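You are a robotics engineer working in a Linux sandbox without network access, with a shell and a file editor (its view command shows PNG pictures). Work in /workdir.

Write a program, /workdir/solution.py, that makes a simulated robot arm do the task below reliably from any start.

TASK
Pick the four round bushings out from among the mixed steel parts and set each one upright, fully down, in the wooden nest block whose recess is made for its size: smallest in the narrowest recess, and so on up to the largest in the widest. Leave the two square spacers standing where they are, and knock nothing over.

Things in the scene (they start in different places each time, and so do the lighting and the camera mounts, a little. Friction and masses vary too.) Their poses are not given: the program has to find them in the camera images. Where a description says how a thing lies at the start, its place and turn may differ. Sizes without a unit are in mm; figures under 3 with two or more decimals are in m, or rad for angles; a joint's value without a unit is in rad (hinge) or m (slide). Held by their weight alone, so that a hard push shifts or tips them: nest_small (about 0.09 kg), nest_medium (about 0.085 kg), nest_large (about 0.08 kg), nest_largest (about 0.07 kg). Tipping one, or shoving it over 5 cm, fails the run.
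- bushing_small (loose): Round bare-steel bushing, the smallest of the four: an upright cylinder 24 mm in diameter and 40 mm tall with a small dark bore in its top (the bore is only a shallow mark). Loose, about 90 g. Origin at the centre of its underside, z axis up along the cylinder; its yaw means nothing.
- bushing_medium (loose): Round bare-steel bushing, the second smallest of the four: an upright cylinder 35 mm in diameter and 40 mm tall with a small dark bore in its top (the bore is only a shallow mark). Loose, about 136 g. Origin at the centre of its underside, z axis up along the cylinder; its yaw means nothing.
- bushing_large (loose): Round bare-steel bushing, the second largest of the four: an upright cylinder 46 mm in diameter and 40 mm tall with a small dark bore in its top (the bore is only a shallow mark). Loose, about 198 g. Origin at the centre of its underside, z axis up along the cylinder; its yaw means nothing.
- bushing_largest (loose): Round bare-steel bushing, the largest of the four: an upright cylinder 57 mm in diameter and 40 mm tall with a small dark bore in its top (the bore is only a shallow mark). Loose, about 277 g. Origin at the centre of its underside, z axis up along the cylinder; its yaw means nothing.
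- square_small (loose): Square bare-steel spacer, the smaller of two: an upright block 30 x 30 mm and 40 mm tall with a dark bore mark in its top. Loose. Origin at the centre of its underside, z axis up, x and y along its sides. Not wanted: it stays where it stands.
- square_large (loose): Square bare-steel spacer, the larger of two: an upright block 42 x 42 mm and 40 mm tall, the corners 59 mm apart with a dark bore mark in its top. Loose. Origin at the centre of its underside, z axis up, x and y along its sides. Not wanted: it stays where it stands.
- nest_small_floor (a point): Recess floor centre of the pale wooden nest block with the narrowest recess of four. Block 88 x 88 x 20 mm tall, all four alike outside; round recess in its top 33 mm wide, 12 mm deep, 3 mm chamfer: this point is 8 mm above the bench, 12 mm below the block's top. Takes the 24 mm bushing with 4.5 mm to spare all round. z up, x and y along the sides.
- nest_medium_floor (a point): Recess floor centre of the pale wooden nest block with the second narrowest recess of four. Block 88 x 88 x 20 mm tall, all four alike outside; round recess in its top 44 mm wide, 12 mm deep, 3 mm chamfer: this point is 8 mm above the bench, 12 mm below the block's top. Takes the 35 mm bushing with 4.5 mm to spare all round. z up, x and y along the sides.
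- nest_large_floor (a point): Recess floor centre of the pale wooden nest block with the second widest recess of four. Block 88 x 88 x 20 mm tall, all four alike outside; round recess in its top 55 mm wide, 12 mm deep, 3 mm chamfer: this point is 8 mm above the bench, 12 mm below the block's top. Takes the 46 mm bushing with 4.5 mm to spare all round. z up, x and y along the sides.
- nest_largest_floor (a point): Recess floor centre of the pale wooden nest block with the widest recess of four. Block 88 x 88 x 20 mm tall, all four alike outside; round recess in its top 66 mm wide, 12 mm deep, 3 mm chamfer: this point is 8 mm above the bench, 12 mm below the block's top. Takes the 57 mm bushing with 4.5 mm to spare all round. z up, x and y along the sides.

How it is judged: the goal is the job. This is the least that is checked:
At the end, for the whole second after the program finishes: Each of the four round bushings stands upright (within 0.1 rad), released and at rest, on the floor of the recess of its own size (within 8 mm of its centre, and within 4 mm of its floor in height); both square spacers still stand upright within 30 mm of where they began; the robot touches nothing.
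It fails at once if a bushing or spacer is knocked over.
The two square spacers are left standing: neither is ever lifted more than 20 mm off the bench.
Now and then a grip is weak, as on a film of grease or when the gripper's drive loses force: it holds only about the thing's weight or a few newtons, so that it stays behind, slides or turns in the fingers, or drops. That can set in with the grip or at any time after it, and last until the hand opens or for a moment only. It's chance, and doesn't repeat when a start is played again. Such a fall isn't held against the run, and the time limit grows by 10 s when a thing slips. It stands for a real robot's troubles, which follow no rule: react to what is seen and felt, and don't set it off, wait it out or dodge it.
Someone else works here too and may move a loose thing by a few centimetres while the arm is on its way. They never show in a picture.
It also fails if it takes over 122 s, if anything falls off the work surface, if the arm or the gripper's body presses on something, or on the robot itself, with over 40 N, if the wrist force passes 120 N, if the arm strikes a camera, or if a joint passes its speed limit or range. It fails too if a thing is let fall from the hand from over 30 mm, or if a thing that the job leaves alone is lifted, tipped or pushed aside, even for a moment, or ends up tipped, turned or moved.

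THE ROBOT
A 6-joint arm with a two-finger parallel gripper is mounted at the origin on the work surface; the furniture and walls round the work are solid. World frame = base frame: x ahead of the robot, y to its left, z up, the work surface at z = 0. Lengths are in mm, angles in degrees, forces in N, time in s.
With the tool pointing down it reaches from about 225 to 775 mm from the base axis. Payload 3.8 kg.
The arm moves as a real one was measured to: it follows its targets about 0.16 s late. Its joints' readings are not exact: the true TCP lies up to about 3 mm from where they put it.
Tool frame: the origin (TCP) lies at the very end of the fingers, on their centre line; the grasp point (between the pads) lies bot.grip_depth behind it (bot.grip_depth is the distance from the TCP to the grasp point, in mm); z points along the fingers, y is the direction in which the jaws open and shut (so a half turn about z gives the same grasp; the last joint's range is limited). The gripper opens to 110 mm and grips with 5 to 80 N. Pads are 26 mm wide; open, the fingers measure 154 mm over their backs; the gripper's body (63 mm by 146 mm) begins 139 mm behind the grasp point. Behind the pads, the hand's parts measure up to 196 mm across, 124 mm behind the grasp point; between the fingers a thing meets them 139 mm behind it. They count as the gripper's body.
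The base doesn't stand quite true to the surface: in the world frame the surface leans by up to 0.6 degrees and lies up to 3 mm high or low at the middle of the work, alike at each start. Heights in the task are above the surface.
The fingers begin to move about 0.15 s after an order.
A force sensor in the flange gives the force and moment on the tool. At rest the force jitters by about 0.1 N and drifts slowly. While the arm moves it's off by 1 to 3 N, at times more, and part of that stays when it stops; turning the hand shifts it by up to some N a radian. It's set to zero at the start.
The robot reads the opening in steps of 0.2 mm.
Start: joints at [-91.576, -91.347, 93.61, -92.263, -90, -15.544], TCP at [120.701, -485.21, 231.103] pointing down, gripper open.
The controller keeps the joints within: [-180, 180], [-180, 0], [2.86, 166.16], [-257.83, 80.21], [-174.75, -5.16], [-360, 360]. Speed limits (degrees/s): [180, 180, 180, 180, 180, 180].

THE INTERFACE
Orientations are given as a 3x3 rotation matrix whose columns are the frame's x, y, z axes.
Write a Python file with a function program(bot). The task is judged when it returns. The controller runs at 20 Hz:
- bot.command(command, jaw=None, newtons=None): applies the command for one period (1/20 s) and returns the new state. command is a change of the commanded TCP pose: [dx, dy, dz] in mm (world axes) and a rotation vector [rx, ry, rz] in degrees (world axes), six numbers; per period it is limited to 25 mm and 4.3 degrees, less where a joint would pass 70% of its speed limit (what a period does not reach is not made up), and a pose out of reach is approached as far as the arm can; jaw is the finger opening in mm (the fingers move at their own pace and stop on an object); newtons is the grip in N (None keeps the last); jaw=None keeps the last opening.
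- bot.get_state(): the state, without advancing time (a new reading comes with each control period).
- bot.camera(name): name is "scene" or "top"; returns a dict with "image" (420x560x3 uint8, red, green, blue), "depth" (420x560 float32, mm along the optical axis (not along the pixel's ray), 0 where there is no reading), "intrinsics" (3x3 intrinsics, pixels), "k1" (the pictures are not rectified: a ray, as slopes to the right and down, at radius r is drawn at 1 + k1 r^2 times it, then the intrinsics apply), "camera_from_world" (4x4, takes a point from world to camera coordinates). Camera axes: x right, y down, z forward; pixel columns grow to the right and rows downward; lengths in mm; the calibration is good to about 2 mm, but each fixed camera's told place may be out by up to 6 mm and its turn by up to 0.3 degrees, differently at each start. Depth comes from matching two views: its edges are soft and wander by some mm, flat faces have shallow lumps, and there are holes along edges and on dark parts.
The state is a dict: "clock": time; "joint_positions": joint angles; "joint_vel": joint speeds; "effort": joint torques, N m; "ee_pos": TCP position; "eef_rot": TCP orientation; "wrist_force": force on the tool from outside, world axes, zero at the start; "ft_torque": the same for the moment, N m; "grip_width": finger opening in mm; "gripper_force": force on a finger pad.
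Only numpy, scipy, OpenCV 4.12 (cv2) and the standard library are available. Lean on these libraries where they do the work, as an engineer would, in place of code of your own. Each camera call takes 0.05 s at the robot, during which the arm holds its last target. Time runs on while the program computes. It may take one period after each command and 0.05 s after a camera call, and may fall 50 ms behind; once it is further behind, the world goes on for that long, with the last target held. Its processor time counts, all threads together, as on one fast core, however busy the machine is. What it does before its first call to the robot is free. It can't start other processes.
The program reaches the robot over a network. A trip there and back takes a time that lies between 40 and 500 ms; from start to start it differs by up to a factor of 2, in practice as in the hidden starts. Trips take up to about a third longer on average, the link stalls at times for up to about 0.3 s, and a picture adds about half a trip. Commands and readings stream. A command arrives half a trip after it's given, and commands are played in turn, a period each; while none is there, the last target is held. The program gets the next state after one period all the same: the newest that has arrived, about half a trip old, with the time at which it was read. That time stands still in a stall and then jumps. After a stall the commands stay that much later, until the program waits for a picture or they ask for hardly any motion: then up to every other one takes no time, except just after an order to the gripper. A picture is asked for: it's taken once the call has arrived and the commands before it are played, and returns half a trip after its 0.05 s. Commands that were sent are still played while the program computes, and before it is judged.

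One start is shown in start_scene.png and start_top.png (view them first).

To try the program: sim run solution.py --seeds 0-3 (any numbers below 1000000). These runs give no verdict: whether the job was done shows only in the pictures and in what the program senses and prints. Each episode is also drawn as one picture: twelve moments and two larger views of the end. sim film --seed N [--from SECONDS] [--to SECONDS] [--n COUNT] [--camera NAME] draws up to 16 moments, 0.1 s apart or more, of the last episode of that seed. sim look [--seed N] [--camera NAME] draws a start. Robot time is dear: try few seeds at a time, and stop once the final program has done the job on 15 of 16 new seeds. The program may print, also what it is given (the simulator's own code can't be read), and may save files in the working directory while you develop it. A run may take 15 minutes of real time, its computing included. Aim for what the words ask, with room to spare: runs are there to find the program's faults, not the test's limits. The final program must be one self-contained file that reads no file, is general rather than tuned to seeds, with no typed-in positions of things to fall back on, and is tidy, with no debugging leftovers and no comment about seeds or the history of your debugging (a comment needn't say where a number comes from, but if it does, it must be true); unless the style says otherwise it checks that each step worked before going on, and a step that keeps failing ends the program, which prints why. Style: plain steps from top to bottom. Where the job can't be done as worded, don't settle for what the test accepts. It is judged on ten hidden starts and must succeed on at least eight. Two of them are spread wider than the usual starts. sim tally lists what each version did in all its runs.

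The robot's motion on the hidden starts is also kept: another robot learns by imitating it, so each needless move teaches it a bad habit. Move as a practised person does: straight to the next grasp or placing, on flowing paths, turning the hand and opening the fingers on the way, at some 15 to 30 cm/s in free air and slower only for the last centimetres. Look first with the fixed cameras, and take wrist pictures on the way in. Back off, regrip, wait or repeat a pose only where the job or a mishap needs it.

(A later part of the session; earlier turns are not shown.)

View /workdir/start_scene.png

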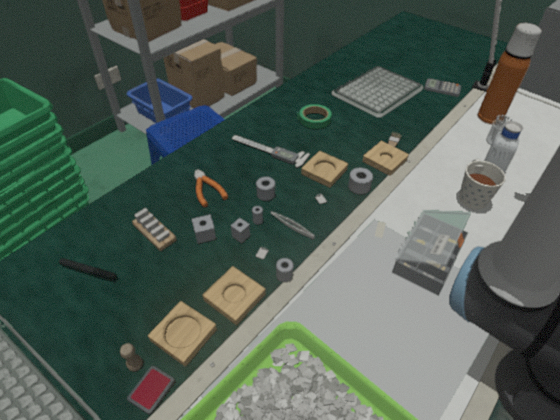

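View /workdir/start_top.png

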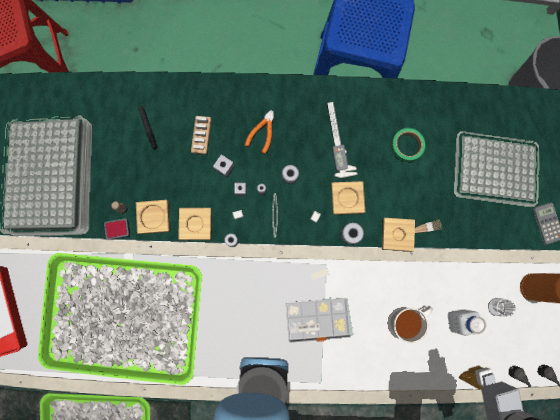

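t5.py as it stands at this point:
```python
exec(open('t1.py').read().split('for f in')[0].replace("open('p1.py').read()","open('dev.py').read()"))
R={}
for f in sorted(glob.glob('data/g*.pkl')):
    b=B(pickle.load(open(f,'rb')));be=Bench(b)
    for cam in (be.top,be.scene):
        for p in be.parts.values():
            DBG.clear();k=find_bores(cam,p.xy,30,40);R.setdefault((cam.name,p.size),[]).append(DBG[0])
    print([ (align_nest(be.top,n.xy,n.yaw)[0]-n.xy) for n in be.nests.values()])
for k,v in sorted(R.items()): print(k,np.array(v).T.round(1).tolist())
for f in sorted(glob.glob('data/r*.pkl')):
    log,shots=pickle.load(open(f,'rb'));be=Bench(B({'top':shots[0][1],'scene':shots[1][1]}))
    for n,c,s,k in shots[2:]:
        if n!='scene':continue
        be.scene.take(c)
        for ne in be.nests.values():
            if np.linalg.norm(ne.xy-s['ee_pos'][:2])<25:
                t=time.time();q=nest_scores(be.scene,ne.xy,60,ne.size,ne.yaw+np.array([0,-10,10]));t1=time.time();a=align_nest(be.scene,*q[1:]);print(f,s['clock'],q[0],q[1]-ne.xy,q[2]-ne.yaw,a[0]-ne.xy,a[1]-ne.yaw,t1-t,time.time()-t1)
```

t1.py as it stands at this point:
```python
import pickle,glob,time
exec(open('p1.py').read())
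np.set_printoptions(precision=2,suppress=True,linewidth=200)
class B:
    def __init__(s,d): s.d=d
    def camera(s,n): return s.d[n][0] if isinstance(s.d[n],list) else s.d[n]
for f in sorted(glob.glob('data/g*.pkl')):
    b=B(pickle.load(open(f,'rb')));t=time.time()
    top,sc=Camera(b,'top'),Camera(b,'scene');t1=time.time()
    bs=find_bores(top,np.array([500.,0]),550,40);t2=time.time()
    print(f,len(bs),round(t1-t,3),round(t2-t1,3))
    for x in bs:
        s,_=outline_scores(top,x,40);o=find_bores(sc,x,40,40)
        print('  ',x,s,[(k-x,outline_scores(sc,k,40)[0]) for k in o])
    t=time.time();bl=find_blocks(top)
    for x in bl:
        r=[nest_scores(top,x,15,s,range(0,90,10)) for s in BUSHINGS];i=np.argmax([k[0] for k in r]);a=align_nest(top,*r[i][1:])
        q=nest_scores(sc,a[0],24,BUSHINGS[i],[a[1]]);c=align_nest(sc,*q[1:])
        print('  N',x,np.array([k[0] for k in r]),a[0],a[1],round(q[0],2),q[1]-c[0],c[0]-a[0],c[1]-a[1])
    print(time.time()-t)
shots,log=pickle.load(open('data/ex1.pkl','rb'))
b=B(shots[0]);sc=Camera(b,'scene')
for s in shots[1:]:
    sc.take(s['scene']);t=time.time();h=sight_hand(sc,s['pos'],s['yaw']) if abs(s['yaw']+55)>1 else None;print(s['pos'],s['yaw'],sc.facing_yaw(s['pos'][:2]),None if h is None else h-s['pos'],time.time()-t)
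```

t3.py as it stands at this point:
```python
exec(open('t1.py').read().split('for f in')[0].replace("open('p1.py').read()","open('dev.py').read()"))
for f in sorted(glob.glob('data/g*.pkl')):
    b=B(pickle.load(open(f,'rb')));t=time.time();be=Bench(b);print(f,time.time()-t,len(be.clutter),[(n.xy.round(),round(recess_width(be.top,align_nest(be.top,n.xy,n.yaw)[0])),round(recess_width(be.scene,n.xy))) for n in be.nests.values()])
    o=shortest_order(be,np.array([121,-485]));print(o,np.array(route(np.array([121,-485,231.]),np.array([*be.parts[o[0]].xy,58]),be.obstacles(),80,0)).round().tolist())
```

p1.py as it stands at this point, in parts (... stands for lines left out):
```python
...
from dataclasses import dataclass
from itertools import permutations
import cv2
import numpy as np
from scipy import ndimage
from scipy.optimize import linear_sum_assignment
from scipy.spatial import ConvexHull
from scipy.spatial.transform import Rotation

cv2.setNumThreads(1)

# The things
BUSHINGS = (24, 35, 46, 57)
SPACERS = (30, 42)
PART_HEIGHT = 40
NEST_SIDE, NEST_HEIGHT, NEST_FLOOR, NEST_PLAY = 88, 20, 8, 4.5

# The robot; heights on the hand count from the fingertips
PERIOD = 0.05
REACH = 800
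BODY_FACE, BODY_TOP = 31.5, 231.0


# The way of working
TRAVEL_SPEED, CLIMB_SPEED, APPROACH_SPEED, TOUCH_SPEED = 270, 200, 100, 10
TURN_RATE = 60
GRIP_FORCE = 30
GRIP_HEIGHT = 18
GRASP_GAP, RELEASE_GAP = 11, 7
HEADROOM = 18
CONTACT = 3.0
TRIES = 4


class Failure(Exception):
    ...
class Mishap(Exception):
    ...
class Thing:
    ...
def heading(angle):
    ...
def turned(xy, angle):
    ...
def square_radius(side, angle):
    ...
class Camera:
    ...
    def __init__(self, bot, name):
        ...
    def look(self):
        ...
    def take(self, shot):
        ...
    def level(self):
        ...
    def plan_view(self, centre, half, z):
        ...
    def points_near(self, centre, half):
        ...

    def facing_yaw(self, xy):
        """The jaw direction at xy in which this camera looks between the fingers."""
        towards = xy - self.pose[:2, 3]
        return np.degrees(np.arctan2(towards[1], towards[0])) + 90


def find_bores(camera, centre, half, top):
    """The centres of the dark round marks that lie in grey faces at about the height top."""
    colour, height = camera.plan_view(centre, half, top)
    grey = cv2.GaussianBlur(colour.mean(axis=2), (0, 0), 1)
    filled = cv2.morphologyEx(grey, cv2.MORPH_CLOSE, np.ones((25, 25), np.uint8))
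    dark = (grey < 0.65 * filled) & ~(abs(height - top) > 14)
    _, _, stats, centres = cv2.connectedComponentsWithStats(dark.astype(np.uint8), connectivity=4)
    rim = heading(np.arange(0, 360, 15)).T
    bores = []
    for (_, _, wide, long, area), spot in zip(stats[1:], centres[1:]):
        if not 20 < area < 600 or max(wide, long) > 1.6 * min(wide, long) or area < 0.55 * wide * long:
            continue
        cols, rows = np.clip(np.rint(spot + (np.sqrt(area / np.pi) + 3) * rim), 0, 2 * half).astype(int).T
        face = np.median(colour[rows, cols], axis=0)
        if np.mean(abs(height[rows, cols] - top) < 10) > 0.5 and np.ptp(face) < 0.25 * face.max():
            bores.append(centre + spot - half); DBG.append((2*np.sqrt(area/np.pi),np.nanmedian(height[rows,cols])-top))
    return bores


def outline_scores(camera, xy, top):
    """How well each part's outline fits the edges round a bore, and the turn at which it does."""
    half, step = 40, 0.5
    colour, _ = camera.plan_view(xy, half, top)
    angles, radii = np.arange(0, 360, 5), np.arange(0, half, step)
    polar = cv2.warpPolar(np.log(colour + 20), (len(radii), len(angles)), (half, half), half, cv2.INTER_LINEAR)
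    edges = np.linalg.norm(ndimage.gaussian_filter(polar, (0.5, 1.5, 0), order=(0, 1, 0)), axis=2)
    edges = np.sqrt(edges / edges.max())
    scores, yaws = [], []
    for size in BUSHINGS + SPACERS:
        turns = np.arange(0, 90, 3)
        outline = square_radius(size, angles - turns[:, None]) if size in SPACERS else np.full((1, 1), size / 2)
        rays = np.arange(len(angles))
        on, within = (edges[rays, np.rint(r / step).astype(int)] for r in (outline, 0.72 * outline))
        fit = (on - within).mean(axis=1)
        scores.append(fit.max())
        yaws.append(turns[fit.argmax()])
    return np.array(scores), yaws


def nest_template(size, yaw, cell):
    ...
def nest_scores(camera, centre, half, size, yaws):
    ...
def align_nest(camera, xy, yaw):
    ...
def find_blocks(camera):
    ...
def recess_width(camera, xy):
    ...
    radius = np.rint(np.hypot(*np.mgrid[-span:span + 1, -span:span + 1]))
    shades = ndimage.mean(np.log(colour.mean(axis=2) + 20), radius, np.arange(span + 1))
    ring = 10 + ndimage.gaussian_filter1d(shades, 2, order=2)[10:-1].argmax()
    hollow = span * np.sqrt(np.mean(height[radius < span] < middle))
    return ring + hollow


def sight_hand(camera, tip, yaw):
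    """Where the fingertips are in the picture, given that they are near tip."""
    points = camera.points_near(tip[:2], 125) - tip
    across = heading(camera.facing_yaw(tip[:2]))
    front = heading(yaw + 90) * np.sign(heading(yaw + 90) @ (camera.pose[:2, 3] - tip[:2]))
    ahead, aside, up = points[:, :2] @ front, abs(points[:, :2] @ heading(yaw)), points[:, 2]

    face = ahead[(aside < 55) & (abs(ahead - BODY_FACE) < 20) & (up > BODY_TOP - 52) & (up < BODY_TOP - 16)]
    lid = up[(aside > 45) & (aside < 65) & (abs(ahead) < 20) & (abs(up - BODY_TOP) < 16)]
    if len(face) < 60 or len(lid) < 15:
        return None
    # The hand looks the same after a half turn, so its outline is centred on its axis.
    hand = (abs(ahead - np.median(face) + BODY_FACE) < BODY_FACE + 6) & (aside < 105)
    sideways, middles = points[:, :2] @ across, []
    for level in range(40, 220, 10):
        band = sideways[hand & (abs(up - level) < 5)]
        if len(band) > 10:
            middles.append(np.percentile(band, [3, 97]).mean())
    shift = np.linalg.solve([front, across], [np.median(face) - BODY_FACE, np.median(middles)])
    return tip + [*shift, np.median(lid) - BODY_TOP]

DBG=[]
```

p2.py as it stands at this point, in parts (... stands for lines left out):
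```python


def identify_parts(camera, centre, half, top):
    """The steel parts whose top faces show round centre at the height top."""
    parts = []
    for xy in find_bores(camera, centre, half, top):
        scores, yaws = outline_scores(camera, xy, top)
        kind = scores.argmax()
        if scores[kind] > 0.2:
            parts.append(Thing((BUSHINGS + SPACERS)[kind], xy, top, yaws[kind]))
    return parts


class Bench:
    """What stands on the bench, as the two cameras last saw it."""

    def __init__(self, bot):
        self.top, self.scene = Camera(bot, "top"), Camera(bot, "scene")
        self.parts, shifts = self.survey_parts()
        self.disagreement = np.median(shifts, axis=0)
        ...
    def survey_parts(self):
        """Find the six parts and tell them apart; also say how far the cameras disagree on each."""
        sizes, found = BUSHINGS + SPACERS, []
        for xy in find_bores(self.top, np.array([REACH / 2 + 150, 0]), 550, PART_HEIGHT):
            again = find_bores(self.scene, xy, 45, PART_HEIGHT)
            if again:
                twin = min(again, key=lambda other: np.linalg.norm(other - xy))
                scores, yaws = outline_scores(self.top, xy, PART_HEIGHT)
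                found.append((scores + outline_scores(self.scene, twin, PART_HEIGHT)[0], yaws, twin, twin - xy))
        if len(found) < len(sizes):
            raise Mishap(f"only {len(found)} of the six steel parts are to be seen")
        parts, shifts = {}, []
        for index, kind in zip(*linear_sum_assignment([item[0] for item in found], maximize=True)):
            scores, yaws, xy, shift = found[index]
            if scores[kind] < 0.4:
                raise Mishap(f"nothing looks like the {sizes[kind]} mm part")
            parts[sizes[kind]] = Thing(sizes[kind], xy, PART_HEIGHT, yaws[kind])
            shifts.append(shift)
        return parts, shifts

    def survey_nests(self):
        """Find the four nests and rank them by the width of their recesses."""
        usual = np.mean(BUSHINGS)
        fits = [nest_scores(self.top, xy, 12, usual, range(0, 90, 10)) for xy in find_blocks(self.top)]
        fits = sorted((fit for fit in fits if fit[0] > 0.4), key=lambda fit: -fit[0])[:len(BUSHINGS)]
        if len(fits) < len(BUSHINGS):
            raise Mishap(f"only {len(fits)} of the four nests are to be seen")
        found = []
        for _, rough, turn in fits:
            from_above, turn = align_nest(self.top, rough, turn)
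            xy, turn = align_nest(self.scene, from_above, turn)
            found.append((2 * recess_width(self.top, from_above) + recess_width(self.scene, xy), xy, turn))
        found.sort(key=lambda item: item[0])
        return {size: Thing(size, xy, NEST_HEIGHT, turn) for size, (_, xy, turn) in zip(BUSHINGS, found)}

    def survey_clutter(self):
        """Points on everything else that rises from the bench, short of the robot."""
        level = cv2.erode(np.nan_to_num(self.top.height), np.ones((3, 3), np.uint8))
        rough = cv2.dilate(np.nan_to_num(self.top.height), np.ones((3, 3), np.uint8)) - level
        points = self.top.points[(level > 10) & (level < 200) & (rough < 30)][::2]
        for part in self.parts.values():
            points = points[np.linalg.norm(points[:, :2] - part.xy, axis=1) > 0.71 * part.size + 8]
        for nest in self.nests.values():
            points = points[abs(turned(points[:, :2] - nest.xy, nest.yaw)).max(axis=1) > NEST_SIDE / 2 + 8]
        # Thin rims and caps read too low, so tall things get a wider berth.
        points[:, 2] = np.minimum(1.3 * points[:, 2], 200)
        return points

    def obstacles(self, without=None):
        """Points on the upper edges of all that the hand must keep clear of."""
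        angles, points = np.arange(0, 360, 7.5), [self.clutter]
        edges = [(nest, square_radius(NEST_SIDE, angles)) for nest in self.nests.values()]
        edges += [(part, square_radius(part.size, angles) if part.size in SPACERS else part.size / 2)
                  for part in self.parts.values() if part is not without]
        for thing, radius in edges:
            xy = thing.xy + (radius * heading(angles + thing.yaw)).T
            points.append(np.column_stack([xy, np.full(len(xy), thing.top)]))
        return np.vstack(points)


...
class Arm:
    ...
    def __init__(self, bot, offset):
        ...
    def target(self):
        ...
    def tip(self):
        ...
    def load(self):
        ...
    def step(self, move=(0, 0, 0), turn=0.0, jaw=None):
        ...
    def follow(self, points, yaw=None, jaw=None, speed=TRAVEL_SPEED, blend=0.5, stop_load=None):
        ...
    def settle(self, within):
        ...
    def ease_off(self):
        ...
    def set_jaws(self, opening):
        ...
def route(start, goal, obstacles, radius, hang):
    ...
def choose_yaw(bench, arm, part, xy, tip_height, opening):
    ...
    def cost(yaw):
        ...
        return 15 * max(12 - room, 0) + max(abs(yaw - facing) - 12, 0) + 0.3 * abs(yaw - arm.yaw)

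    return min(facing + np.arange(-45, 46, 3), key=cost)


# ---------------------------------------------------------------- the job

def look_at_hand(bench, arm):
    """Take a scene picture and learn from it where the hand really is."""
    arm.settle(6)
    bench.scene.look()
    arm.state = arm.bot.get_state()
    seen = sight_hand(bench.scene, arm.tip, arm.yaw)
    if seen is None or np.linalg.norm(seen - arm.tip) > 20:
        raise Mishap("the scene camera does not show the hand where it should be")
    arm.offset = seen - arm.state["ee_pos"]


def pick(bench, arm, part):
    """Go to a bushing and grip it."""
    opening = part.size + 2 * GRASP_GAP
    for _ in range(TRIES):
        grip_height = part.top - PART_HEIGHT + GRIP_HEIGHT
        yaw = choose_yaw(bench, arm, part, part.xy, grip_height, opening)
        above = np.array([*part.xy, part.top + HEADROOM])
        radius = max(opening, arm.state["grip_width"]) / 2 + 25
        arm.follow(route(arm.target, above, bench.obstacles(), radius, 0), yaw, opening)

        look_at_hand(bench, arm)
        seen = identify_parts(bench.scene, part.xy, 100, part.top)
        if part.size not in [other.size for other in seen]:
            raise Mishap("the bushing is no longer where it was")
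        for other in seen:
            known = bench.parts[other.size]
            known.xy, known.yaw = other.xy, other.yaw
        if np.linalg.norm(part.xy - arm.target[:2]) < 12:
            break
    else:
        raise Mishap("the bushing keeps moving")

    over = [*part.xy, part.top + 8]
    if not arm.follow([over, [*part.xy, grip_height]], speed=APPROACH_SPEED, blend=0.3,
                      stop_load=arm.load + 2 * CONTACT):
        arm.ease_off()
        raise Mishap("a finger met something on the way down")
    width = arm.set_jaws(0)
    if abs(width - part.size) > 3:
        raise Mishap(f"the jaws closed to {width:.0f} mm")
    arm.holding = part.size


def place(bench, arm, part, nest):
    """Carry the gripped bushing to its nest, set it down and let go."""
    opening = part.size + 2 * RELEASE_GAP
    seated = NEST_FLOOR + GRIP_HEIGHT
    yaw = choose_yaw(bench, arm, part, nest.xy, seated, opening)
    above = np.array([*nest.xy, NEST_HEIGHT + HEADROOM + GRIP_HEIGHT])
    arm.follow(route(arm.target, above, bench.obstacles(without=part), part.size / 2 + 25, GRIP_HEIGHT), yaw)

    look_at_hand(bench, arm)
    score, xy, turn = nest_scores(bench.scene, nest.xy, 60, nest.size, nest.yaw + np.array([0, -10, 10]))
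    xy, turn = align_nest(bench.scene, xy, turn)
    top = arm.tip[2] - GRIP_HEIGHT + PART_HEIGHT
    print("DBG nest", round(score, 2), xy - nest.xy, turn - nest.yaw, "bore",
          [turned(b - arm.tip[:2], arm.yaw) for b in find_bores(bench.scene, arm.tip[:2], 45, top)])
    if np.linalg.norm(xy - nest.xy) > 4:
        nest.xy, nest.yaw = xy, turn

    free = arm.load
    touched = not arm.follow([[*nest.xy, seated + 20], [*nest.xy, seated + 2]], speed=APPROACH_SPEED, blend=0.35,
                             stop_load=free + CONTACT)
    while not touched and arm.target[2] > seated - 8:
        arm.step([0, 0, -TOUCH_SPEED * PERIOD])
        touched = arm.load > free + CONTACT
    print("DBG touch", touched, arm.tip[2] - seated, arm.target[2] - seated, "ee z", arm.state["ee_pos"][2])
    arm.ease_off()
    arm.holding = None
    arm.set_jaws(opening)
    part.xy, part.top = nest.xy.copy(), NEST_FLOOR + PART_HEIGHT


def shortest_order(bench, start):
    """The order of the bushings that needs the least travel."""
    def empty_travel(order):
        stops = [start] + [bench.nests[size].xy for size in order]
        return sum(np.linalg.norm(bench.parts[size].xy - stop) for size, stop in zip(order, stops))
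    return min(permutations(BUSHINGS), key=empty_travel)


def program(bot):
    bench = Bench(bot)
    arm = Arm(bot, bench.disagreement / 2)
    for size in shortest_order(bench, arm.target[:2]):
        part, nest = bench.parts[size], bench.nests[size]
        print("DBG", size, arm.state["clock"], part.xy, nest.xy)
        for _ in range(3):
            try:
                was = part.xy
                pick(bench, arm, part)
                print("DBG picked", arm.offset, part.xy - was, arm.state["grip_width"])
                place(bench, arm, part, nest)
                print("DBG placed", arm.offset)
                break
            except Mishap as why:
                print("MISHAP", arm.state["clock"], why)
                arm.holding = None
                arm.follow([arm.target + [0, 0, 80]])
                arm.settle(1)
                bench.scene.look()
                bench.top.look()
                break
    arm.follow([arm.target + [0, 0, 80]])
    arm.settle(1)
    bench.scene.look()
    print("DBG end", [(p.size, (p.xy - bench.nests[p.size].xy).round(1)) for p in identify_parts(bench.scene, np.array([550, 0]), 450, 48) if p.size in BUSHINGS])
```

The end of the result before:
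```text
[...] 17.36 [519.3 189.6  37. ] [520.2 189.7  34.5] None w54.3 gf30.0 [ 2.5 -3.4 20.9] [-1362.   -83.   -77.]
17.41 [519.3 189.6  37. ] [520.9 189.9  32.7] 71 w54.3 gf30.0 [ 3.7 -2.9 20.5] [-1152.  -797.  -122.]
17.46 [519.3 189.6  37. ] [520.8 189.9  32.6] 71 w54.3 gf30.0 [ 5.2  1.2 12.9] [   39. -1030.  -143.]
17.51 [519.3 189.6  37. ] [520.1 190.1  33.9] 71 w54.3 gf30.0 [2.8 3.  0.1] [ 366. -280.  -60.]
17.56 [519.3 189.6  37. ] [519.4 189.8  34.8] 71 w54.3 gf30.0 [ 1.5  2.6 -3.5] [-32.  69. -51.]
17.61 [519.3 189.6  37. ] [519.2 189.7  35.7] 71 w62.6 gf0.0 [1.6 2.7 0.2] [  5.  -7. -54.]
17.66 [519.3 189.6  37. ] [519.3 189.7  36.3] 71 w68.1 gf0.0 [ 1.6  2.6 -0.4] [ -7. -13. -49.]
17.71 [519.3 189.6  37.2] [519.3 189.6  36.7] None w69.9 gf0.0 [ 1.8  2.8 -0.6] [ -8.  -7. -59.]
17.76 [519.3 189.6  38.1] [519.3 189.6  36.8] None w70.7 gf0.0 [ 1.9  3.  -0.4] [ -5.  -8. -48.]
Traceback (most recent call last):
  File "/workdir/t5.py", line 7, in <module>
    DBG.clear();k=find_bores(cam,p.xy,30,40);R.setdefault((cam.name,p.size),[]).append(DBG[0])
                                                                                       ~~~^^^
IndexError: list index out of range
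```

```bash
cd /workdir; sed -i 's/k=find_bores(cam,p.xy,30,40);R.setdefault((cam.name,p.size),\[\]).append(DBG\[0\])/k=find_bores(cam,p.xy,45,40);R.setdefault((cam.name,p.size),[]).append(DBG[0] if DBG else (0,0))/' t5.py; python3 t5.py
```

```text
[array([0.33, 0.  ]), array([0.33, 1.67]), array([-0.33, -0.33]), array([0.67, 2.  ])]
[array([-0.33,  0.67]), array([0.67, 0.67]), array([0.33, 1.67]), array([ 0.33, -0.33])]
[array([-0.67,  0.33]), array([0.67, 1.33]), array([1.33, 0.67]), array([1.67, 0.33])]
[array([-2.33,  0.33]), array([0.67, 2.67]), array([0.67, 2.67]), array([ 1.67, -0.33])]
[array([2.67, 2.33]), array([2.33, 3.  ]), array([-2.67, -0.67]), array([-1.33, -0.33])]
[array([1.33, 1.33]), array([-2.33, -0.33]), array([-1.33, -1.67]), array([2.67, 1.67])]
[array([0.33, 0.67]), array([ 0.67, -0.33]), array([-0.67,  2.33]), array([1.33, 2.  ])]
[array([-1.67,  1.67]), array([1.67, 0.33]), array([0.33, 0.67]), array([-0.33,  0.33])]
('scene', 24) [[6.8, 8.7, 9.0, 9.0, 6.9, 8.9, 7.1, 8.5], [0.9, 0.4, -2.5, 2.0, -0.6, 0.2, -2.2, -0.8]]
('scene', 30) [[10.4, 10.8, 10.4, 10.6, 10.3, 10.6, 10.3, 11.2], [2.5, -0.0, 0.9, 2.1, 2.3, 0.7, -0.4, 0.9]]
('scene', 35) [[14.4, 13.9, 13.4, 14.0, 14.3, 13.5, 14.2, 14.3], [1.9, 1.0, 1.7, -1.1, -0.1, 0.9, 1.3, 1.2]]
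('scene', 42) [[15.3, 16.0, 15.0, 15.1, 15.3, 15.2, 15.3, 15.6], [3.2, 1.7, 1.1, 1.2, 1.6, 3.5, 1.2, 0.4]]
('scene', 46) [[18.3, 19.8, 19.6, 18.9, 19.5, 19.0, 18.8, 19.5], [1.3, 2.1, 2.6, 1.2, 0.9, 2.2, 1.7, 1.2]]
('scene', 57) [[23.3, 24.4, 24.7, 23.7, 24.4, 23.9, 23.5, 23.9], [2.0, 1.9, 2.4, 2.4, 0.8, 1.8, -0.5, 0.2]]
('top', 24) [[9.4, 0.0, 0.0, 9.4, 9.7, 9.9, 9.1, 9.8], [-3.0, 0.0, 0.0, -3.8, -2.6, -2.8, -5.7, -2.9]]
('top', 30) [[11.7, 11.1, 11.1, 11.3, 11.7, 11.1, 11.6, 11.6], [1.1, -0.1, 1.1, 1.3, 1.5, 1.1, 1.8, -1.7]]
('top', 35) [[16.0, 15.6, 15.7, 15.8, 16.0, 15.8, 15.1, 16.0], [0.5, 0.8, -0.6, -1.0, 2.1, -2.8, -0.5, -0.3]]
('top', 42) [[15.9, 16.9, 16.3, 16.0, 16.6, 16.0, 16.2, 17.0], [0.6, 2.4, 3.1, 2.5, 2.4, 2.3, 4.2, 0.4]]
('top', 46) [[21.0, 21.3, 21.1, 20.9, 21.9, 21.1, 21.0, 21.4], [-2.0, 2.4, 0.1, 1.1, 1.2, -0.6, -2.7, -0.2]]
('top', 57) [[25.5, 26.4, 25.9, 25.7, 26.2, 26.2, 25.7, 26.3], [0.8, 1.7, 0.4, 1.7, 1.4, 1.4, 0.3, 0.8]]
data/r5087.pkl 5.3083 0.6742357015609741 [ 0. -3.] 0.0 [0.33 1.33] -1.5 0.009519577026367188 0.02397322654724121
data/r5087.pkl 11.7833 0.7960589528083801 [0. 0.] 0.0 [-0.33  1.33] 0.0 0.011522769927978516 0.023969173431396484
data/r5087.pkl 16.7583 0.7334232926368713 [0. 0.] 0.0 [0.33 0.67] 0.0 0.010893821716308594 0.022327661514282227
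data/r5850.pkl 5.325 0.6364814043045044 [-3.  0.] 0.0 [0.33 0.67] 0.0 0.009038448333740234 0.02198195457458496
```

```bash
cd /workdir; cat > t6.py <<'E'
exec(open('t1.py').read().split('for f in')[0].replace("open('p1.py').read()","open('dev.py').read()"))
for f in sorted(glob.glob('data/g*.pkl')):
    b=B(pickle.load(open(f,'rb')));be=Bench(b)
    for cam in (be.top,be.scene):
        colour,height=cam.plan_view(be.parts[24].xy,45,40)
        grey = cv2.GaussianBlur(colour.mean(axis=2), (0, 0), 1);filled = cv2.morphologyEx(grey, cv2.MORPH_CLOSE, np.ones((25, 25), np.uint8))
        r=np.rint(np.hypot(*np.mgrid[-45:46,-45:46]))
        print(cam.name,(grey/filled)[40:51,40:51].min().round(2),[round(float(np.nanmean(height[r==k]))) for k in range(0,14,2)],[round(float(np.mean(abs(height[r==k]-40)<10)),1) for k in (6,7,8,9)],np.median(colour[r==8],axis=0))
E
python3 t6.py
```

```text
top 0.26 [44, 42, 42, 40, 35, 27, 20] [1.0, 0.9, 0.8, 0.5] [195. 193. 195.]
scene 0.46 [42, 42, 42, 41, 39, 35, 35] [1.0, 0.9, 0.9, 0.9] [134.  137.5 140. ]
top 0.24 [41, 39, 38, 35, 31, 23, 19] [0.8, 0.7, 0.5, 0.4] [203.5 194.5 202.5]
scene 0.24 [37, 40, 40, 40, 40, 36, 29] [1.0, 1.0, 1.0, 1.0] [136. 136. 140.]
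top 0.24 [34, 36, 36, 33, 29, 22, 13] [0.6, 0.6, 0.5, 0.4] [175. 173. 169.]
scene 0.26 [41, 40, 39, 39, 36, 30, 19] [1.0, 1.0, 0.9, 0.5] [137.5 139.  137. ]
top 0.24 [34, 38, 39, 38, 35, 31, 26] [1.0, 1.0, 0.9, 0.8] [200.  196.5 195. ]
scene 0.22 [43, 41, 43, 42, 40, 34, 24] [1.0, 1.0, 0.9, 0.9] [142.5 143.5 146. ]
top 0.22 [38, 39, 40, 37, 36, 30, 20] [0.8, 0.8, 0.8, 0.7] [208.5 202.5 211.5]
scene 0.44 [42, 41, 40, 39, 34, 30, 23] [0.9, 0.8, 0.7, 0.6] [138.5 137.5 143. ]
top 0.21 [35, 39, 41, 39, 36, 30, 20] [1.0, 1.0, 0.9, 0.7] [217.  213.5 218.5]
/workdir/t6.py:8: RuntimeWarning: Mean of empty slice
  print(cam.name,(grey/filled)[40:51,40:51].min().round(2),[round(float(np.nanmean(height[r==k]))) for k in range(0,14,2)],[round(float(np.mean(abs(height[r==k]-40)<10)),1) for k in (6,7,8,9)],np.median(colour[r==8],axis=0))
Traceback (most recent call last):
  File "/workdir/t6.py", line 8, in <module>
    print(cam.name,(grey/filled)[40:51,40:51].min().round(2),[round(float(np.nanmean(height[r==k]))) for k in range(0,14,2)],[round(float(np.mean(abs(height[r==k]-40)<10)),1) for k in (6,7,8,9)],np.median(colour[r==8],axis=0))
                                                              ~~~~~^^^^^^^^^^^^^^^^^^^^^^^^^^^^^^^^^
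ValueError: cannot convert float NaN to integer
```

```bash
cd /workdir; python3 - <<'E'
s=open('p1.py').read()
a=s.index("def find_bores");b=s.index("def outline_scores(")
s=s[:a]+'''def bore_detector():
    settings = cv2.SimpleBlobDetector_Params()
    settings.minThreshold, settings.maxThreshold, settings.thresholdStep = 20, 230, 10
    settings.minRepeatability, settings.minDistBetweenBlobs = 3, 4
    settings.minArea, settings.maxArea = 8, 700
    settings.minInertiaRatio, settings.minConvexity = 0.3, 0.85
    return cv2.SimpleBlobDetector_create(settings)


def find_bores(camera, centre, half, top, leeway=7):
    """The dark round marks in grey faces that lie within leeway of the height top: [(xy, width)]."""
    colour, height = camera.plan_view(centre, half, top)
    grey = cv2.GaussianBlur(cv2.cvtColor(colour, cv2.COLOR_RGB2GRAY), (0, 0), 0.8)
    grey[abs(height - top) > leeway + 20] = 255
    rim = heading(np.arange(0, 360, 15)).T
    bores = []
    for blob in bore_detector().detect(np.uint8(100 * np.log(grey / 22 + 1))):
        rings = [blob.pt + radius * rim for radius in (blob.size / 4, blob.size / 2, blob.size / 2 + 3)]
        cols, rows = np.clip(np.rint(rings), 0, 2 * half).astype(int).transpose(2, 0, 1)
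        face = np.median(colour[rows[2], cols[2]], axis=0)
        off = height[rows, cols] - top
        off = off[np.isfinite(off)]
        if len(off) > 10 and abs(np.median(off)) < leeway and np.ptp(face) < 0.25 * face.max():
            bores.append((centre + blob.pt - half, blob.size))
    return bores


'''+s[b:].replace("\nDBG=[]\n","")
s=s.replace("def outline_scores(camera, xy, top):","def outline_scores(camera, xy, bore, top):")
s=s.replace("scores.append(fit.max())","scores.append(fit.max() - 0.2 * max(abs(bore - BORE_SHARE * size) - 3.5, 0))")
s=s.replace("PART_HEIGHT = 40\n","PART_HEIGHT, BORE_SHARE = 40, 0.39\n")
open('p1.py','w').write(s)
E
cat > t6.py <<'E'
exec(open('t1.py').read().split('for f in')[0])
K=BUSHINGS+SPACERS
def rep(cam,c,h,top=40,**k):
    t=time.time();o=[]
    for xy,w in find_bores(cam,c,h,top,**k):
        s=outline_scores(cam,xy,w,top)[0];o.append((K[s.argmax()],round(w,1),round(float(s.max()),2),round(float(np.sort(s)[-2]),2),xy.round(1).tolist()))
    print(cam.name,'%.3f'%(time.time()-t),sorted(o))
for f in sorted(glob.glob('data/g*.pkl')):
    b=B(pickle.load(open(f,'rb')))
    for n in('top','scene'): rep(Camera(b,n),np.array([550.,0]),550)
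for f in sorted(glob.glob('data/r*.pkl')):
    log,shots=pickle.load(open(f,'rb'));cam=Camera(B({'scene':shots[1][1]}),'scene')
    for n,c,s,k in shots[2:]:
        if n!='scene':continue
        cam.take(c);print(s['clock'],s['ee_pos'],end=' ')
        if s['gripper_force']>5: rep(cam,s['ee_pos'][:2],50,s['ee_pos'][2]+22.7,leeway=15)
        else: rep(cam,s['ee_pos'][:2],100)
E
python3 t6.py
```

```text
top 0.277 [(24, 9.0, 0.54, -0.26, [664.4, -40.5]), (30, 10.1, 0.49, 0.35, [626.9, 162.5]), (35, 14.1, 0.63, 0.33, [562.5, 170.1]), (42, 14.1, 0.6, 0.4, [514.8, 13.5]), (46, 19.2, 0.62, 0.39, [508.0, -183.5]), (57, 23.1, 0.62, -0.49, [660.3, -117.2])]
scene 0.195 [(24, 9.4, 0.52, -0.16, [654.4, -41.0]), (30, 10.5, 0.5, 0.37, [617.1, 160.5]), (35, 14.4, 0.62, 0.33, [552.6, 169.0]), (42, 15.3, 0.51, 0.39, [505.5, 11.7]), (46, 18.0, 0.62, 0.39, [498.4, -183.4]), (57, 22.2, 0.59, -0.28, [650.0, -117.2])]
top 0.212 [(24, 9.6, 0.57, -0.39, [539.4, 219.1]), (30, 9.2, 0.5, 0.2, [504.6, -102.1]), (35, 14.1, 0.62, 0.35, [580.2, -73.0]), (42, 15.2, 0.66, 0.51, [643.1, 9.7]), (46, 19.3, 0.67, 0.39, [689.5, 83.4]), (57, 23.7, 0.72, -0.64, [665.2, -90.6])]
scene 0.188 [(24, 8.7, 0.58, -0.29, [541.8, 224.9]), (30, 9.6, 0.47, 0.27, [507.7, -98.3]), (35, 13.4, 0.6, 0.35, [583.4, -67.9]), (42, 14.0, 0.57, 0.39, [646.4, 14.1]), (46, 18.7, 0.6, 0.39, [692.3, 88.8]), (57, 22.3, 0.56, -0.33, [668.3, -85.6])]
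top 0.183 [(24, 10.1, 0.33, -0.06, [474.1, 99.5]), (30, 11.0, 0.49, 0.37, [510.2, 13.1]), (35, 14.1, 0.62, 0.32, [692.7, -40.5]), (42, 15.3, 0.61, 0.51, [636.3, -115.5]), (46, 19.6, 0.64, 0.4, [506.3, -106.9]), (57, 24.5, 0.67, -0.79, [663.3, 159.0])]
scene 0.142 [(24, 8.9, 0.47, -0.22, [482.4, 91.6]), (30, 9.2, 0.41, 0.13, [519.3, 4.2]), (35, 12.3, 0.6, 0.33, [701.8, -49.0]), (42, 13.6, 0.47, 0.21, [645.8, -125.4]), (46, 17.8, 0.58, 0.4, [514.5, -114.8]), (57, 22.4, 0.57, -0.35, [671.5, 151.6])]
top 0.176 [(24, 9.8, 0.5, -0.27, [606.4, 247.8]), (30, 10.3, 0.56, 0.37, [520.0, 179.2]), (35, 13.8, 0.61, 0.32, [514.4, 4.3]), (42, 14.1, 0.48, 0.33, [498.0, -111.9]), (46, 19.4, 0.59, 0.36, [708.5, -60.3]), (57, 23.5, 0.65, -0.58, [655.7, 12.3])]
scene 0.165 [(24, 8.6, 0.51, -0.21, [600.2, 250.6]), (30, 8.6, 0.51, 0.13, [514.1, 181.0]), (35, 12.2, 0.44, 0.23, [508.4, 7.0]), (42, 12.9, 0.47, 0.05, [493.1, -109.9]), (46, 16.5, 0.51, 0.36, [702.4, -57.0]), (57, 21.7, 0.5, -0.21, [649.5, 15.6])]
top 0.160 [(24, 8.9, 0.51, -0.31, [634.5, -101.0]), (30, 10.2, 0.53, 0.41, [674.9, 10.3]), (35, 14.3, 0.62, 0.34, [555.1, -69.8]), (42, 14.2, 0.63, 0.45, [509.8, 19.2]), (46, 19.9, 0.63, 0.39, [501.8, 94.8]), (57, 23.5, 0.69, -0.6, [646.9, 88.9])]
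scene 0.152 [(24, 7.9, 0.49, -0.21, [638.1, -101.7]), (30, 10.1, 0.49, 0.42, [678.2, 8.8]), (35, 12.6, 0.59, 0.31, [559.0, -70.9]), (42, 14.9, 0.56, 0.46, [513.2, 16.7]), (46, 19.2, 0.65, 0.41, [504.3, 93.0]), (57, 21.9, 0.59, -0.25, [648.3, 88.1])]
top 0.166 [(24, 8.3, 0.42, -0.24, [496.5, 98.1]), (30, 9.2, 0.54, 0.25, [510.9, 45.1]), (35, 13.2, 0.59, 0.33, [648.1, -3.7]), (42, 14.0, 0.62, 0.39, [665.3, 102.5]), (46, 18.2, 0.68, 0.42, [663.6, -124.9]), (57, 23.2, 0.67, -0.53, [508.6, -166.5])]
scene 0.148 [(24, 8.5, 0.53, -0.25, [501.3, 96.9]), (30, 9.6, 0.53, 0.32, [516.2, 43.1]), (35, 11.9, 0.58, 0.34, [653.4, -3.9]), (42, 13.3, 0.52, 0.2, [670.4, 101.7]), (46, 17.0, 0.57, 0.37, [669.8, -124.7]), (57, 21.7, 0.61, -0.19, [514.5, -167.1])]
top 0.217 [(24, 9.5, 0.55, -0.36, [645.1, -12.2]), (30, 10.6, 0.54, 0.41, [669.2, 119.1]), (35, 14.2, 0.59, 0.34, [499.6, 53.3]), (42, 15.1, 0.59, 0.41, [497.1, 132.9]), (46, 19.1, 0.72, 0.41, [696.4, -84.4]), (57, 24.3, 0.71, -0.72, [514.8, -123.1])]
scene 0.193 [(24, 8.4, 0.48, -0.19, [651.2, -9.7]), (30, 8.9, 0.49, 0.14, [676.2, 122.0]), (35, 14.2, 0.62, 0.33, [505.0, 56.6]), (42, 15.3, 0.59, 0.48, [502.6, 135.8]), (46, 15.8, 0.59, 0.41, [702.4, -81.6]), (57, 23.7, 0.63, -0.64, [519.8, -120.1])]
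top 0.245 [(24, 11.5, 0.47, -0.35, [619.5, 210.0]), (30, 9.7, 0.51, 0.23, [640.5, 126.4]), (35, 14.3, 0.36, 0.21, [484.4, 23.8]), (42, 15.0, 0.53, 0.4, [499.2, -113.6]), (46, 19.2, 0.62, 0.38, [641.4, 9.7]), (57, 23.5, 0.68, -0.57, [661.5, -132.9])]
scene 0.196 [(24, 8.0, 0.6, -0.34, [615.9, 211.8]), (30, 9.3, 0.5, 0.25, [636.4, 126.8]), (35, 13.9, 0.54, 0.29, [478.8, 25.5]), (42, 15.0, 0.61, 0.48, [493.3, -113.0]), (46, 17.6, 0.61, 0.39, [636.7, 10.4]), (57, 21.1, 0.54, -0.17, [656.0, -132.5])]
3.125 [ 509.66 -111.33   58.26] scene 0.012 [(46, 17.1, 0.41, 0.29, [514.6, -114.8])]
5.3083 [ 508.71 -242.56   54.81] scene 0.005 [(42, 16.5, 0.2, 0.18, [515.4, -246.7])]
8.65 [692.38 -44.44  58.68] scene 0.016 [(35, 12.9, 0.57, 0.32, [701.9, -49.0]), (42, 12.2, 0.35, -0.06, [645.8, -125.3])]
11.7833 [559.4  303.76  55.26] scene 0.005 [(30, 14.3, 0.28, 0.27, [567.5, 300.7])]
14.575 [660.49 152.65  56.29] scene 0.015 [(57, 22.3, 0.56, -0.34, [671.7, 151.5])]
16.7583 [522.91 180.02  54.78] scene 0.005 [(57, 21.7, 0.42, -0.2, [530.6, 180.0])]
18.8417 [474.23  96.28  56.93] scene 0.013 [(24, 8.1, 0.45, -0.22, [481.8, 89.5]), (30, 9.4, 0.22, 0.01, [519.0, 3.8])]
19.725 [497.98 149.35  57.65] scene 0.010 []
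3.0417 [ 502.15 -183.42   58.39] scene 0.012 [(46, 15.5, 0.47, 0.32, [498.2, -183.8])]
5.325 [ 511.73 -343.04   54.99] scene 0.006 [(46, 16.8, 0.2, 0.19, [506.6, -348.0])]
9.0 [658.2  -38.42  60.02] scene 0.019 [(24, 6.9, 0.33, -0.37, [654.7, -41.9]), (42, 15.7, 0.1, 0.08, [645.1, -118.5])]
11.275 [655.17 -37.8  101.16] scene 0.021 [(24, 7.9, 0.15, -0.11, [652.5, -43.0]), (57, 21.9, 0.3, -0.22, [649.8, -117.4])]
12.325 [ 650.62 -111.76   58.68] scene 0.017 [(24, 9.4, 0.53, -0.16, [652.5, -41.9]), (57, 20.7, 0.43, -0.1, [650.7, -119.0])]
14.5083 [ 652.38 -116.54   96.82] scene 0.005 [(57, 21.0, 0.34, -0.03, [648.3, -119.3])]
16.4083 [554.49 168.87  57.3 ] scene 0.014 [(35, 12.0, 0.43, 0.29, [553.0, 167.8])]
18.6333 [551.84 171.98  97.29] scene 0.006 [(35, 12.8, 0.26, 0.19, [549.7, 167.4])]
19.9333 [551.86 171.98 177.28] scene 0.006 [(35, 13.1, 0.26, 0.2, [549.2, 167.5])]
```

```bash
cd /workdir; python3 - <<'E'
s=open('p1.py').read()
s=s.replace("40, 0.39","40, 0.37").replace("- 3.5, 0))","- 4, 0))").replace("GRIP_HEIGHT = 18","GRIP_HEIGHT = 19")
s=s.replace("BUSHINGS + SPACERS:","SIZES:").replace("SPACERS = (30, 42)\n","SPACERS = (30, 42)\nSIZES = BUSHINGS + SPACERS\n")
a=s.index("def sight_hand(")
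s=s[:a]+'''def sight_hand(camera, tip, yaw):
    """Where the hand's axis is in the picture, given fingertips near tip; None if it does not show."""
    points = camera.points_near(tip[:2], 125) - tip
    across = heading(camera.facing_yaw(tip[:2]))
    front = heading(yaw + 90) * np.sign(heading(yaw + 90) @ (camera.pose[:2, 3] - tip[:2]))
    ahead, aside, up = points[:, :2] @ front, abs(points[:, :2] @ heading(yaw)), points[:, 2]
    face = ahead[(aside < 55) & (abs(ahead - BODY_FACE) < 20) & (up > BODY_TOP - 52) & (up < BODY_TOP - 16)]
    if len(face) < 60:
        return None
    # The hand looks the same after a half turn, so its outline is centred on its axis.
    hand = (abs(ahead - np.median(face) + BODY_FACE) < BODY_FACE + 6) & (aside < 105)
    sideways, middles = points[:, :2] @ across, []
    for level in range(40, 220, 10):
        band = sideways[hand & (abs(up - level) < 5)]
        if len(band) > 10:
            middles.append(np.percentile(band, [3, 97]).mean())
    return tip[:2] + np.linalg.solve([front, across], [np.median(face) - BODY_FACE, np.median(middles)])
'''
open('p1.py','w').write(s)

s=open('p2.py').read()
a=s.index("def identify_parts");b=s.index("class Bench")
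s=s[:a]+s[b:]
a=s.index("        sizes, found = BUSH");b=s.index("    def survey_nests")
s=s[:a]+'''        found = []
        for xy, bore in find_bores(self.scene, np.array([REACH / 2 + 150, 0]), 550, PART_HEIGHT):
            scores, yaws = outline_scores(self.scene, xy, bore, PART_HEIGHT)
            twins = [twin for twin in find_bores(self.top, xy, 45, PART_HEIGHT, leeway=12)
                     if np.linalg.norm(twin[0] - xy) < 28]
            if twins:
                scores = (scores + outline_scores(self.top, *twins[0], PART_HEIGHT)[0]) / 2
            found.append((scores, yaws, xy, [xy - twin for twin, _ in twins]))
        if len(found) < len(SIZES):
            raise Mishap(f"only {len(found)} of the six steel parts are to be seen")
        parts, shifts = {}, []
        for index, kind in zip(*linear_sum_assignment([item[0] for item in found], maximize=True)):
            scores, yaws, xy, shift = found[index]
            if scores[kind] < 0.2:
                raise Mishap(f"nothing looks like the {SIZES[kind]} mm part")
            parts[SIZES[kind]] = Thing(SIZES[kind], xy, PART_HEIGHT, yaws[kind])
            shifts += shift
        if not shifts:
            raise Mishap("the two cameras do not show the same parts")
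        return parts, shifts

'''+s[b:]
s=s.replace('''    def obstacles(self''','''    def ground(self, xy):
        """The height at which a part centred on xy stands."""
        for nest in self.nests.values():
            if np.linalg.norm(xy - nest.xy) < NEST_PLAY + 3:
                return NEST_FLOOR
            if abs(turned(xy - nest.xy, nest.yaw)).max() < NEST_SIDE / 2:
                return NEST_HEIGHT
        return 0

    def track_parts(self, camera, centre, half, grounds):
        """Update the parts that the camera's picture shows upright round centre, and return them."""
        sightings = []
        for ground in grounds:
            top = ground + PART_HEIGHT
            for xy, bore in find_bores(camera, centre, half, top):
                if self.ground(xy) == ground:
                    scores, yaws = outline_scores(camera, xy, bore, top)
                    for part, score, yaw in zip(map(self.parts.get, SIZES), scores, yaws):
                        in_place = np.linalg.norm(xy - part.xy) < 6 and score > 0
                        if in_place or score > max(0.2, scores.max() - 0.05):
                            sightings.append((score + in_place, part, xy, top, yaw))
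        seen = []
        for _, part, xy, top, yaw in sorted(sightings, key=lambda item: -item[0]):
            if part not in seen and all(np.linalg.norm(xy - other.xy) > 20 for other in seen):
                part.xy, part.top, part.yaw = xy, top, yaw
                seen.append(part)
        return seen

    def track_nest(self, nest):
        """Update a nest from the scene picture if it has been shifted."""
        score, xy, yaw = nest_scores(self.scene, nest.xy, 60, nest.size, nest.yaw + np.array([0, -10, 10]))
        print("DBG nest", round(score, 2), xy - nest.xy)
        if score < 0.4:
            raise Mishap("the nest is not to be seen")
        xy, yaw = align_nest(self.scene, xy, yaw)
        print("DBG nest", xy - nest.xy, yaw - nest.yaw)
        if np.linalg.norm(xy - nest.xy) > 3:
            nest.xy, nest.yaw = xy, yaw

    def obstacles(self''')
a=s.index("def look_at_hand");b=s.index("def shortest_order")
s=s[:a]+'''def look_at_hand(bench, arm):
    """Take a scene picture and learn from it where the hand really is."""
    arm.settle(6)
    bench.scene.look()
    arm.state = arm.bot.get_state()
    seen = sight_hand(bench.scene, arm.tip, arm.yaw)
    if seen is None or np.linalg.norm(seen - arm.tip[:2]) > 20:
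        raise Mishap("the scene camera does not show the hand where it should be")
    arm.offset[:2] += seen - arm.tip[:2]


def held_bushing(camera, tip):
    """Where the held bushing's axis is, and how far its foot hangs below the fingertips."""
    top = tip[2] - GRIP_HEIGHT + PART_HEIGHT
    eye = camera.pose[:3, 3]
    view = heading(camera.facing_yaw(tip[:2]) - 90)
    for bore, _ in find_bores(camera, tip[:2], 50, top - 8, leeway=18):
        ray = np.array([*bore, top - 8]) - eye
        # The bore lies on this ray: at the height it was gripped at, or else on the hand's axis.
        as_gripped = eye + ray * (top - eye[2]) / ray[2]
        on_axis = eye + ray * ((tip - eye)[:2] @ view) / (ray[:2] @ view)
        print("DBG held", turned(as_gripped[:2] - tip[:2], camera.facing_yaw(tip[:2])), "slide %.1f" % (top - on_axis[2]))
        if np.linalg.norm(on_axis[:2] - tip[:2]) < 8 and -10 < top - on_axis[2] < PART_HEIGHT - GRIP_HEIGHT + 4:
            if np.linalg.norm((as_gripped - on_axis)[:2]) < 4:
                return (as_gripped + on_axis)[:2] / 2, GRIP_HEIGHT
            return on_axis[:2], GRIP_HEIGHT + max(top - on_axis[2], 0)
    print("DBG no bore")
    return tip[:2], GRIP_HEIGHT


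def pick(bench, arm, part):
    """Go to a bushing and grip it."""
    opening = part.size + 2 * GRASP_GAP
    for _ in range(TRIES):
        grip_height = part.top - PART_HEIGHT + GRIP_HEIGHT
        yaw = choose_yaw(bench, arm, part, part.xy, grip_height, opening)
        above = np.array([*part.xy, part.top + HEADROOM])
        radius = max(opening, arm.state["grip_width"]) / 2 + 25
        arm.follow(route(arm.target, above, bench.obstacles(), radius, 0), yaw, opening)

        look_at_hand(bench, arm)
        if part not in bench.track_parts(bench.scene, part.xy, 100, [part.top - PART_HEIGHT]):
            raise Mishap("the bushing is no longer where it was")
        if np.linalg.norm(part.xy - above[:2]) < 6:
            break
        print("DBG moved", part.xy - above[:2])
    else:
        raise Mishap("the bushing keeps moving")

    over = [*part.xy, part.top + 8]
    if not arm.follow([over, [*part.xy, grip_height]], speed=APPROACH_SPEED, blend=0.3,
                      stop_load=arm.load + 2 * CONTACT):
        arm.ease_off()
        raise Mishap("a finger met something on the way down")
    width = arm.set_jaws(part.size - 15)
    if not part.size - 6 < width < part.size + 1:
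        raise Mishap(f"the jaws closed to {width:.0f} mm")
    arm.holding = width


def place(bench, arm, part, nest):
    """Carry the gripped bushing to its nest, set it down and let go."""
    opening = part.size + 2 * RELEASE_GAP
    yaw = choose_yaw(bench, arm, part, nest.xy, NEST_FLOOR + GRIP_HEIGHT, opening)
    lifted = arm.target + [0, 0, 28]
    above = np.array([*nest.xy, NEST_HEIGHT + HEADROOM + GRIP_HEIGHT])
    arm.follow([lifted, *route(lifted, above, bench.obstacles(without=part), part.size / 2 + 25, GRIP_HEIGHT)], yaw)

    look_at_hand(bench, arm)
    bench.track_nest(nest)
    axis, hang = held_bushing(bench.scene, arm.tip)
    goal, seated = nest.xy + arm.tip[:2] - axis, NEST_FLOOR + hang

    free = arm.load
    touched = not arm.follow([[*goal, seated + 22], [*goal, seated + 1]], speed=APPROACH_SPEED, blend=0.35,
                             stop_load=free + CONTACT)
    while not touched and arm.target[2] > NEST_FLOOR + GRIP_HEIGHT - 6:
        arm.step([0, 0, -TOUCH_SPEED * PERIOD])
        touched = arm.load > free + CONTACT
    print("DBG touch", touched, "%.1f %.1f" % (arm.tip[2] - seated, arm.target[2] - seated))
    arm.ease_off()
    arm.holding = None
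    arm.set_jaws(opening)
    part.xy, part.top = nest.xy.copy(), NEST_FLOOR + PART_HEIGHT


'''+s[b:]
s=s.replace('''                arm.follow([arm.target + [0, 0, 80]])
                arm.settle(1)
                bench.scene.look()
                bench.top.look()
                break
''','''                arm.settle(1)
                bench.scene.look()
                arm.set_jaws(size + 20)
                arm.follow([arm.target + [0, 0, 70]])
                arm.settle(1)
                bench.scene.look()
                if part not in bench.track_parts(bench.scene, arm.tip[:2], 200, [0, 8, 20]) or part.top == 48:
                    print("LOST", part.top)
                    break
''')
s=s.replace('identify_parts(bench.scene, np.array([550, 0]), 450, 48)','bench.track_parts(bench.scene, np.array([550, 0]), 450, [8])')
open('p2.py','w').write(s)
E
cat p1.py p2.py logger.py > dev.py; python3 t3.py | grep -c data; sim run dev.py --seeds 0-3
```

```text
8
seed 0: ran (30.41 s, 0.27 s of it while the program computed)
  peaks (forces smoothed over 0.04 s; joint_speed as a share of its limit): {'wrist_N': 27.81, 'joint_speed': 0.22}
  printed:
    DBG 46 0.4417 [ 498.4 -183.4] [ 506. -350.]
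    DBG picked [-4.3 -4.9  0. ] [-0.1 -0.2] 43.228
    MISHAP 4.475 the bushing slipped out of the fingers
    DBG picked [-2.  -4.3  0. ] [ 0.1 -1.6] 42.217999999999996
    DBG nest 0.63 [-3.  0.]
    DBG nest [0.3 0.7] 0.0
    DBG held [-0.3  0.8] slide 0.6
    DBG touch True 0.6 -1.5
    DBG placed [-3.6 -2.4  0. ]
    DBG 24 10.925 [654.4 -41. ] [ 628.7 -262.3]
    DBG picked [-1.  -3.7  0. ] [-0.2  0.1] 19.392
    DBG nest 0.7 [0. 0.]
    DBG nest [-1.  1.] 0.0
    DBG no bore
    DBG touch True 0.7 -1.5
    DBG placed [-2.7 -2.4  0. ]
    DBG 57 16.8833 [ 650.2 -116.8] [632.  261.3]
    DBG picked [-2.3 -4.2  0. ] [ 1.1 -2.1] 53.328
    DBG nest 0.68 [0. 0.]
    DBG nest [-0.7  0.7] 0.0
    DBG held [-3.4  1.5] slide 1.9
    DBG touch True -0.2 -2.0
    DBG placed [ 1.  -0.9  0. ]
    DBG 35 22.6833 [552.6 169. ] [514. 274.]
    DBG picked [-0.9 -1.9  0. ] [ 0.5 -0.4] 30.906
    DBG nest 0.81 [0. 0.]
    DBG nest [-0.3  0.3] 0.0
    DBG held [-1.6  1.5] slide 2.4
    DBG touch True -0.3 -3.5
    DBG placed [ 0.7 -3.3  0. ]
    DBG end [(46, array([-0.4, -1.5])), (35, array([1.1, 2. ])), (24, array([ 0.6, -2.3]))]
    LOG 5850
seed 1: ran (26.22 s, 0.29 s of it while the program computed)
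  peaks (forces smoothed over 0.04 s; joint_speed as a share of its limit): {'wrist_N': 45.99, 'joint_speed': 0.22}
  printed:
    DBG 46 0.4583 [ 514.5 -114.8] [ 515.7 -248.7]
    DBG picked [ 7.6 -6.4  0. ] [0.1 0. ] 43.228
    DBG nest 0.67 [0. 0.]
    DBG nest [0.3 1.7] -1.5
    DBG held [-2.5  1.1] slide 0.9
    DBG touch True 0.4 -2.0
    DBG placed [ 9.6 -4.9  0. ]
    DBG 35 6.6833 [701.8 -49. ] [568. 301.]
    DBG picked [ 9.6 -3.7  0. ] [-0.  0.] 32.118
    DBG nest 0.8 [0. 0.]
    DBG nest [-0.7  1. ] 0.0
    DBG held [-4.3  1.1] slide 1.8
    DBG touch True 0.1 -2.0
    DBG placed [11.3 -0.4  0. ]
    DBG 57 12.9083 [671.5 151.6] [530.3 181. ]
    DBG picked [8.5 0.2 0. ] [ 0.3 -0.2] 54.338
    DBG nest 0.74 [0. 0.]
    DBG nest [0.3 0.7] 0.0
    DBG held [0.6 3. ] slide 4.2
    DBG touch True 0.5 -1.5
    DBG placed [ 8.9 -3.5  0. ]
    DBG 24 17.925 [482.4  91.6] [ 541.3 -395.3]
    DBG picked [ 5.8 -5.6  0. ] [0. 0.] 20.806
    DBG nest 0.65 [-3.  3.]
    DBG nest [ 0.7 -0.3] 0.0
    DBG no bore
    DBG touch True 12.8 1.2
    DBG placed [ 4.1 -4.6  0. ]
    DBG end [(46, array([ 0.7, -2.6])), (57, array([-1.3,  1.1])), (35, array([-0.6,  2.2]))]
    LOG 5087
seed 2: ran (30.93 s, 0.23 s of it while the program computed)
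  peaks (forces smoothed over 0.04 s; joint_speed as a share of its limit): {'wrist_N': 16.93, 'joint_speed': 0.21}; upsets: ['bushing_small was moved 19 mm at 5.4 s']
  printed:
    DBG 35 0.4333 [508.4   7. ] [508.  322.7]
    DBG picked [3.8 0.9 0. ] [0.  0.1] 32.118
    DBG nest 0.8 [0. 0.]
    DBG nest [-0.7  1.7] 0.0
    DBG held [-3.9  0.2] slide 0.4
    DBG touch True -0.2 -2.5
    DBG placed [5.9 4.7 0. ]
    DBG 57 7.9083 [649.5  15.6] [ 534. -237.]
    DBG picked [2.7 3.  0. ] [ 2.2 -1.3] 54.338
    DBG nest 0.65 [0. 0.]
    DBG nest [-0.7  1. ] -1.5
    DBG held [5.4 5.8] slide 4.8
    DBG touch True -4.0 -6.0
    DBG placed [ 0.1 -1.3  0. ]
    DBG 46 14.6833 [699.8 -56.8] [641.  332.3]
    DBG picked [3.5 1.8 0. ] [ 2.6 -0.3] 43.228
    DBG nest 0.76 [0. 0.]
    DBG nest [-1.3  1.3] 0.0
    DBG held [-3.5  1.1] slide 1.5
    DBG touch True 2.0 -1.0
    DBG placed [5.2 6.5 0. ]
    DBG 24 20.9583 [600.2 250.6] [ 616.  -363.7]
    DBG moved [16.  -9.2]
    DBG picked [4.3 5.7 0. ] [17.2 -9.2] 19.392
    DBG nest 0.69 [-3.  3.]
    DBG nest [-0.7  1.7] 0.0
    DBG held [3.4 2.1] slide 1.5
    DBG touch True 1.2 -1.5
    DBG placed [2.1 0.2 0. ]
    DBG end [(35, array([-0.2,  2. ])), (46, array([0.8, 1.6])), (57, array([-3.9,  2.9])), (24, array([ 0.1, -1.7]))]
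    LOG 6429
seed 3: ran (28.13 s, 0.31 s of it while the program computed)
  peaks (forces smoothed over 0.04 s; joint_speed as a share of its limit): {'wrist_N': 15.9, 'joint_speed': 0.24}; upsets: ['bushing_small was moved 25 mm at 3.3 s']
  printed:
    DBG 35 0.4833 [583.4 -67.9] [671.  183.7]
    DBG picked [ 7.  -3.5  0. ] [-1.   0.6] 32.118
    DBG nest 0.74 [0. 0.]
    DBG nest [-1.3  0.7] 0.0
    DBG held [-3.2 -0.3] slide -0.4
    DBG touch True -0.4 -2.5
    DBG placed [ 8.3 -0.5  0. ]
    DBG 46 7.65 [692.3  88.8] [625.3 304. ]
    DBG picked [9.  1.3 0. ] [-0.4  0.9] 43.228
    DBG nest 0.71 [0. 0.]
    DBG nest [-1.3  1.3] 1.5
    DBG held [-3.7  1.5] slide 2.1
    DBG touch True 0.1 -2.0
    DBG placed [8.6 1.6 0. ]
    DBG 24 12.8333 [541.8 224.9] [ 592.7 -261. ]
    DBG moved [-12.9  21.7]
    DBG picked [ 6.  -3.3  0. ] [-12.8  21.8] 20.806
    DBG nest 0.71 [0. 3.]
    DBG nest [-1.3  1.7] -1.5
    DBG held [4.2 0.6] slide 0.4
    DBG touch True 0.9 -1.5
    DBG placed [ 5.  -3.6  0. ]
    DBG 57 19.6917 [668.  -82.2] [ 530.7 -391. ]
    DBG picked [ 6.5 -2.6  0. ] [-1.2 -2.9] 54.136
    DBG nest 0.57 [-3.  0.]
    DBG nest [-1.   1.7] -3.0
    DBG held [5.3 1.2] slide 0.8
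    DBG touch True 1.0 -1.5
    DBG placed [ 4.4 -4.6  0. ]
    DBG end [(46, array([-0.4,  1.3])), (35, array([1. , 1.1])), (24, array([ 0.8, -3. ])), (57, array([-0.4, -1.9]))]
    LOG 5341
seed 0 drawn, picture: /workdir/pics/film_15_0.png
seed 1 drawn, picture: /workdir/pics/film_15_1.png
seed 2 drawn, picture: /workdir/pics/film_15_2.png
seed 3 drawn, picture: /workdir/pics/film_15_3.png
4 run
```

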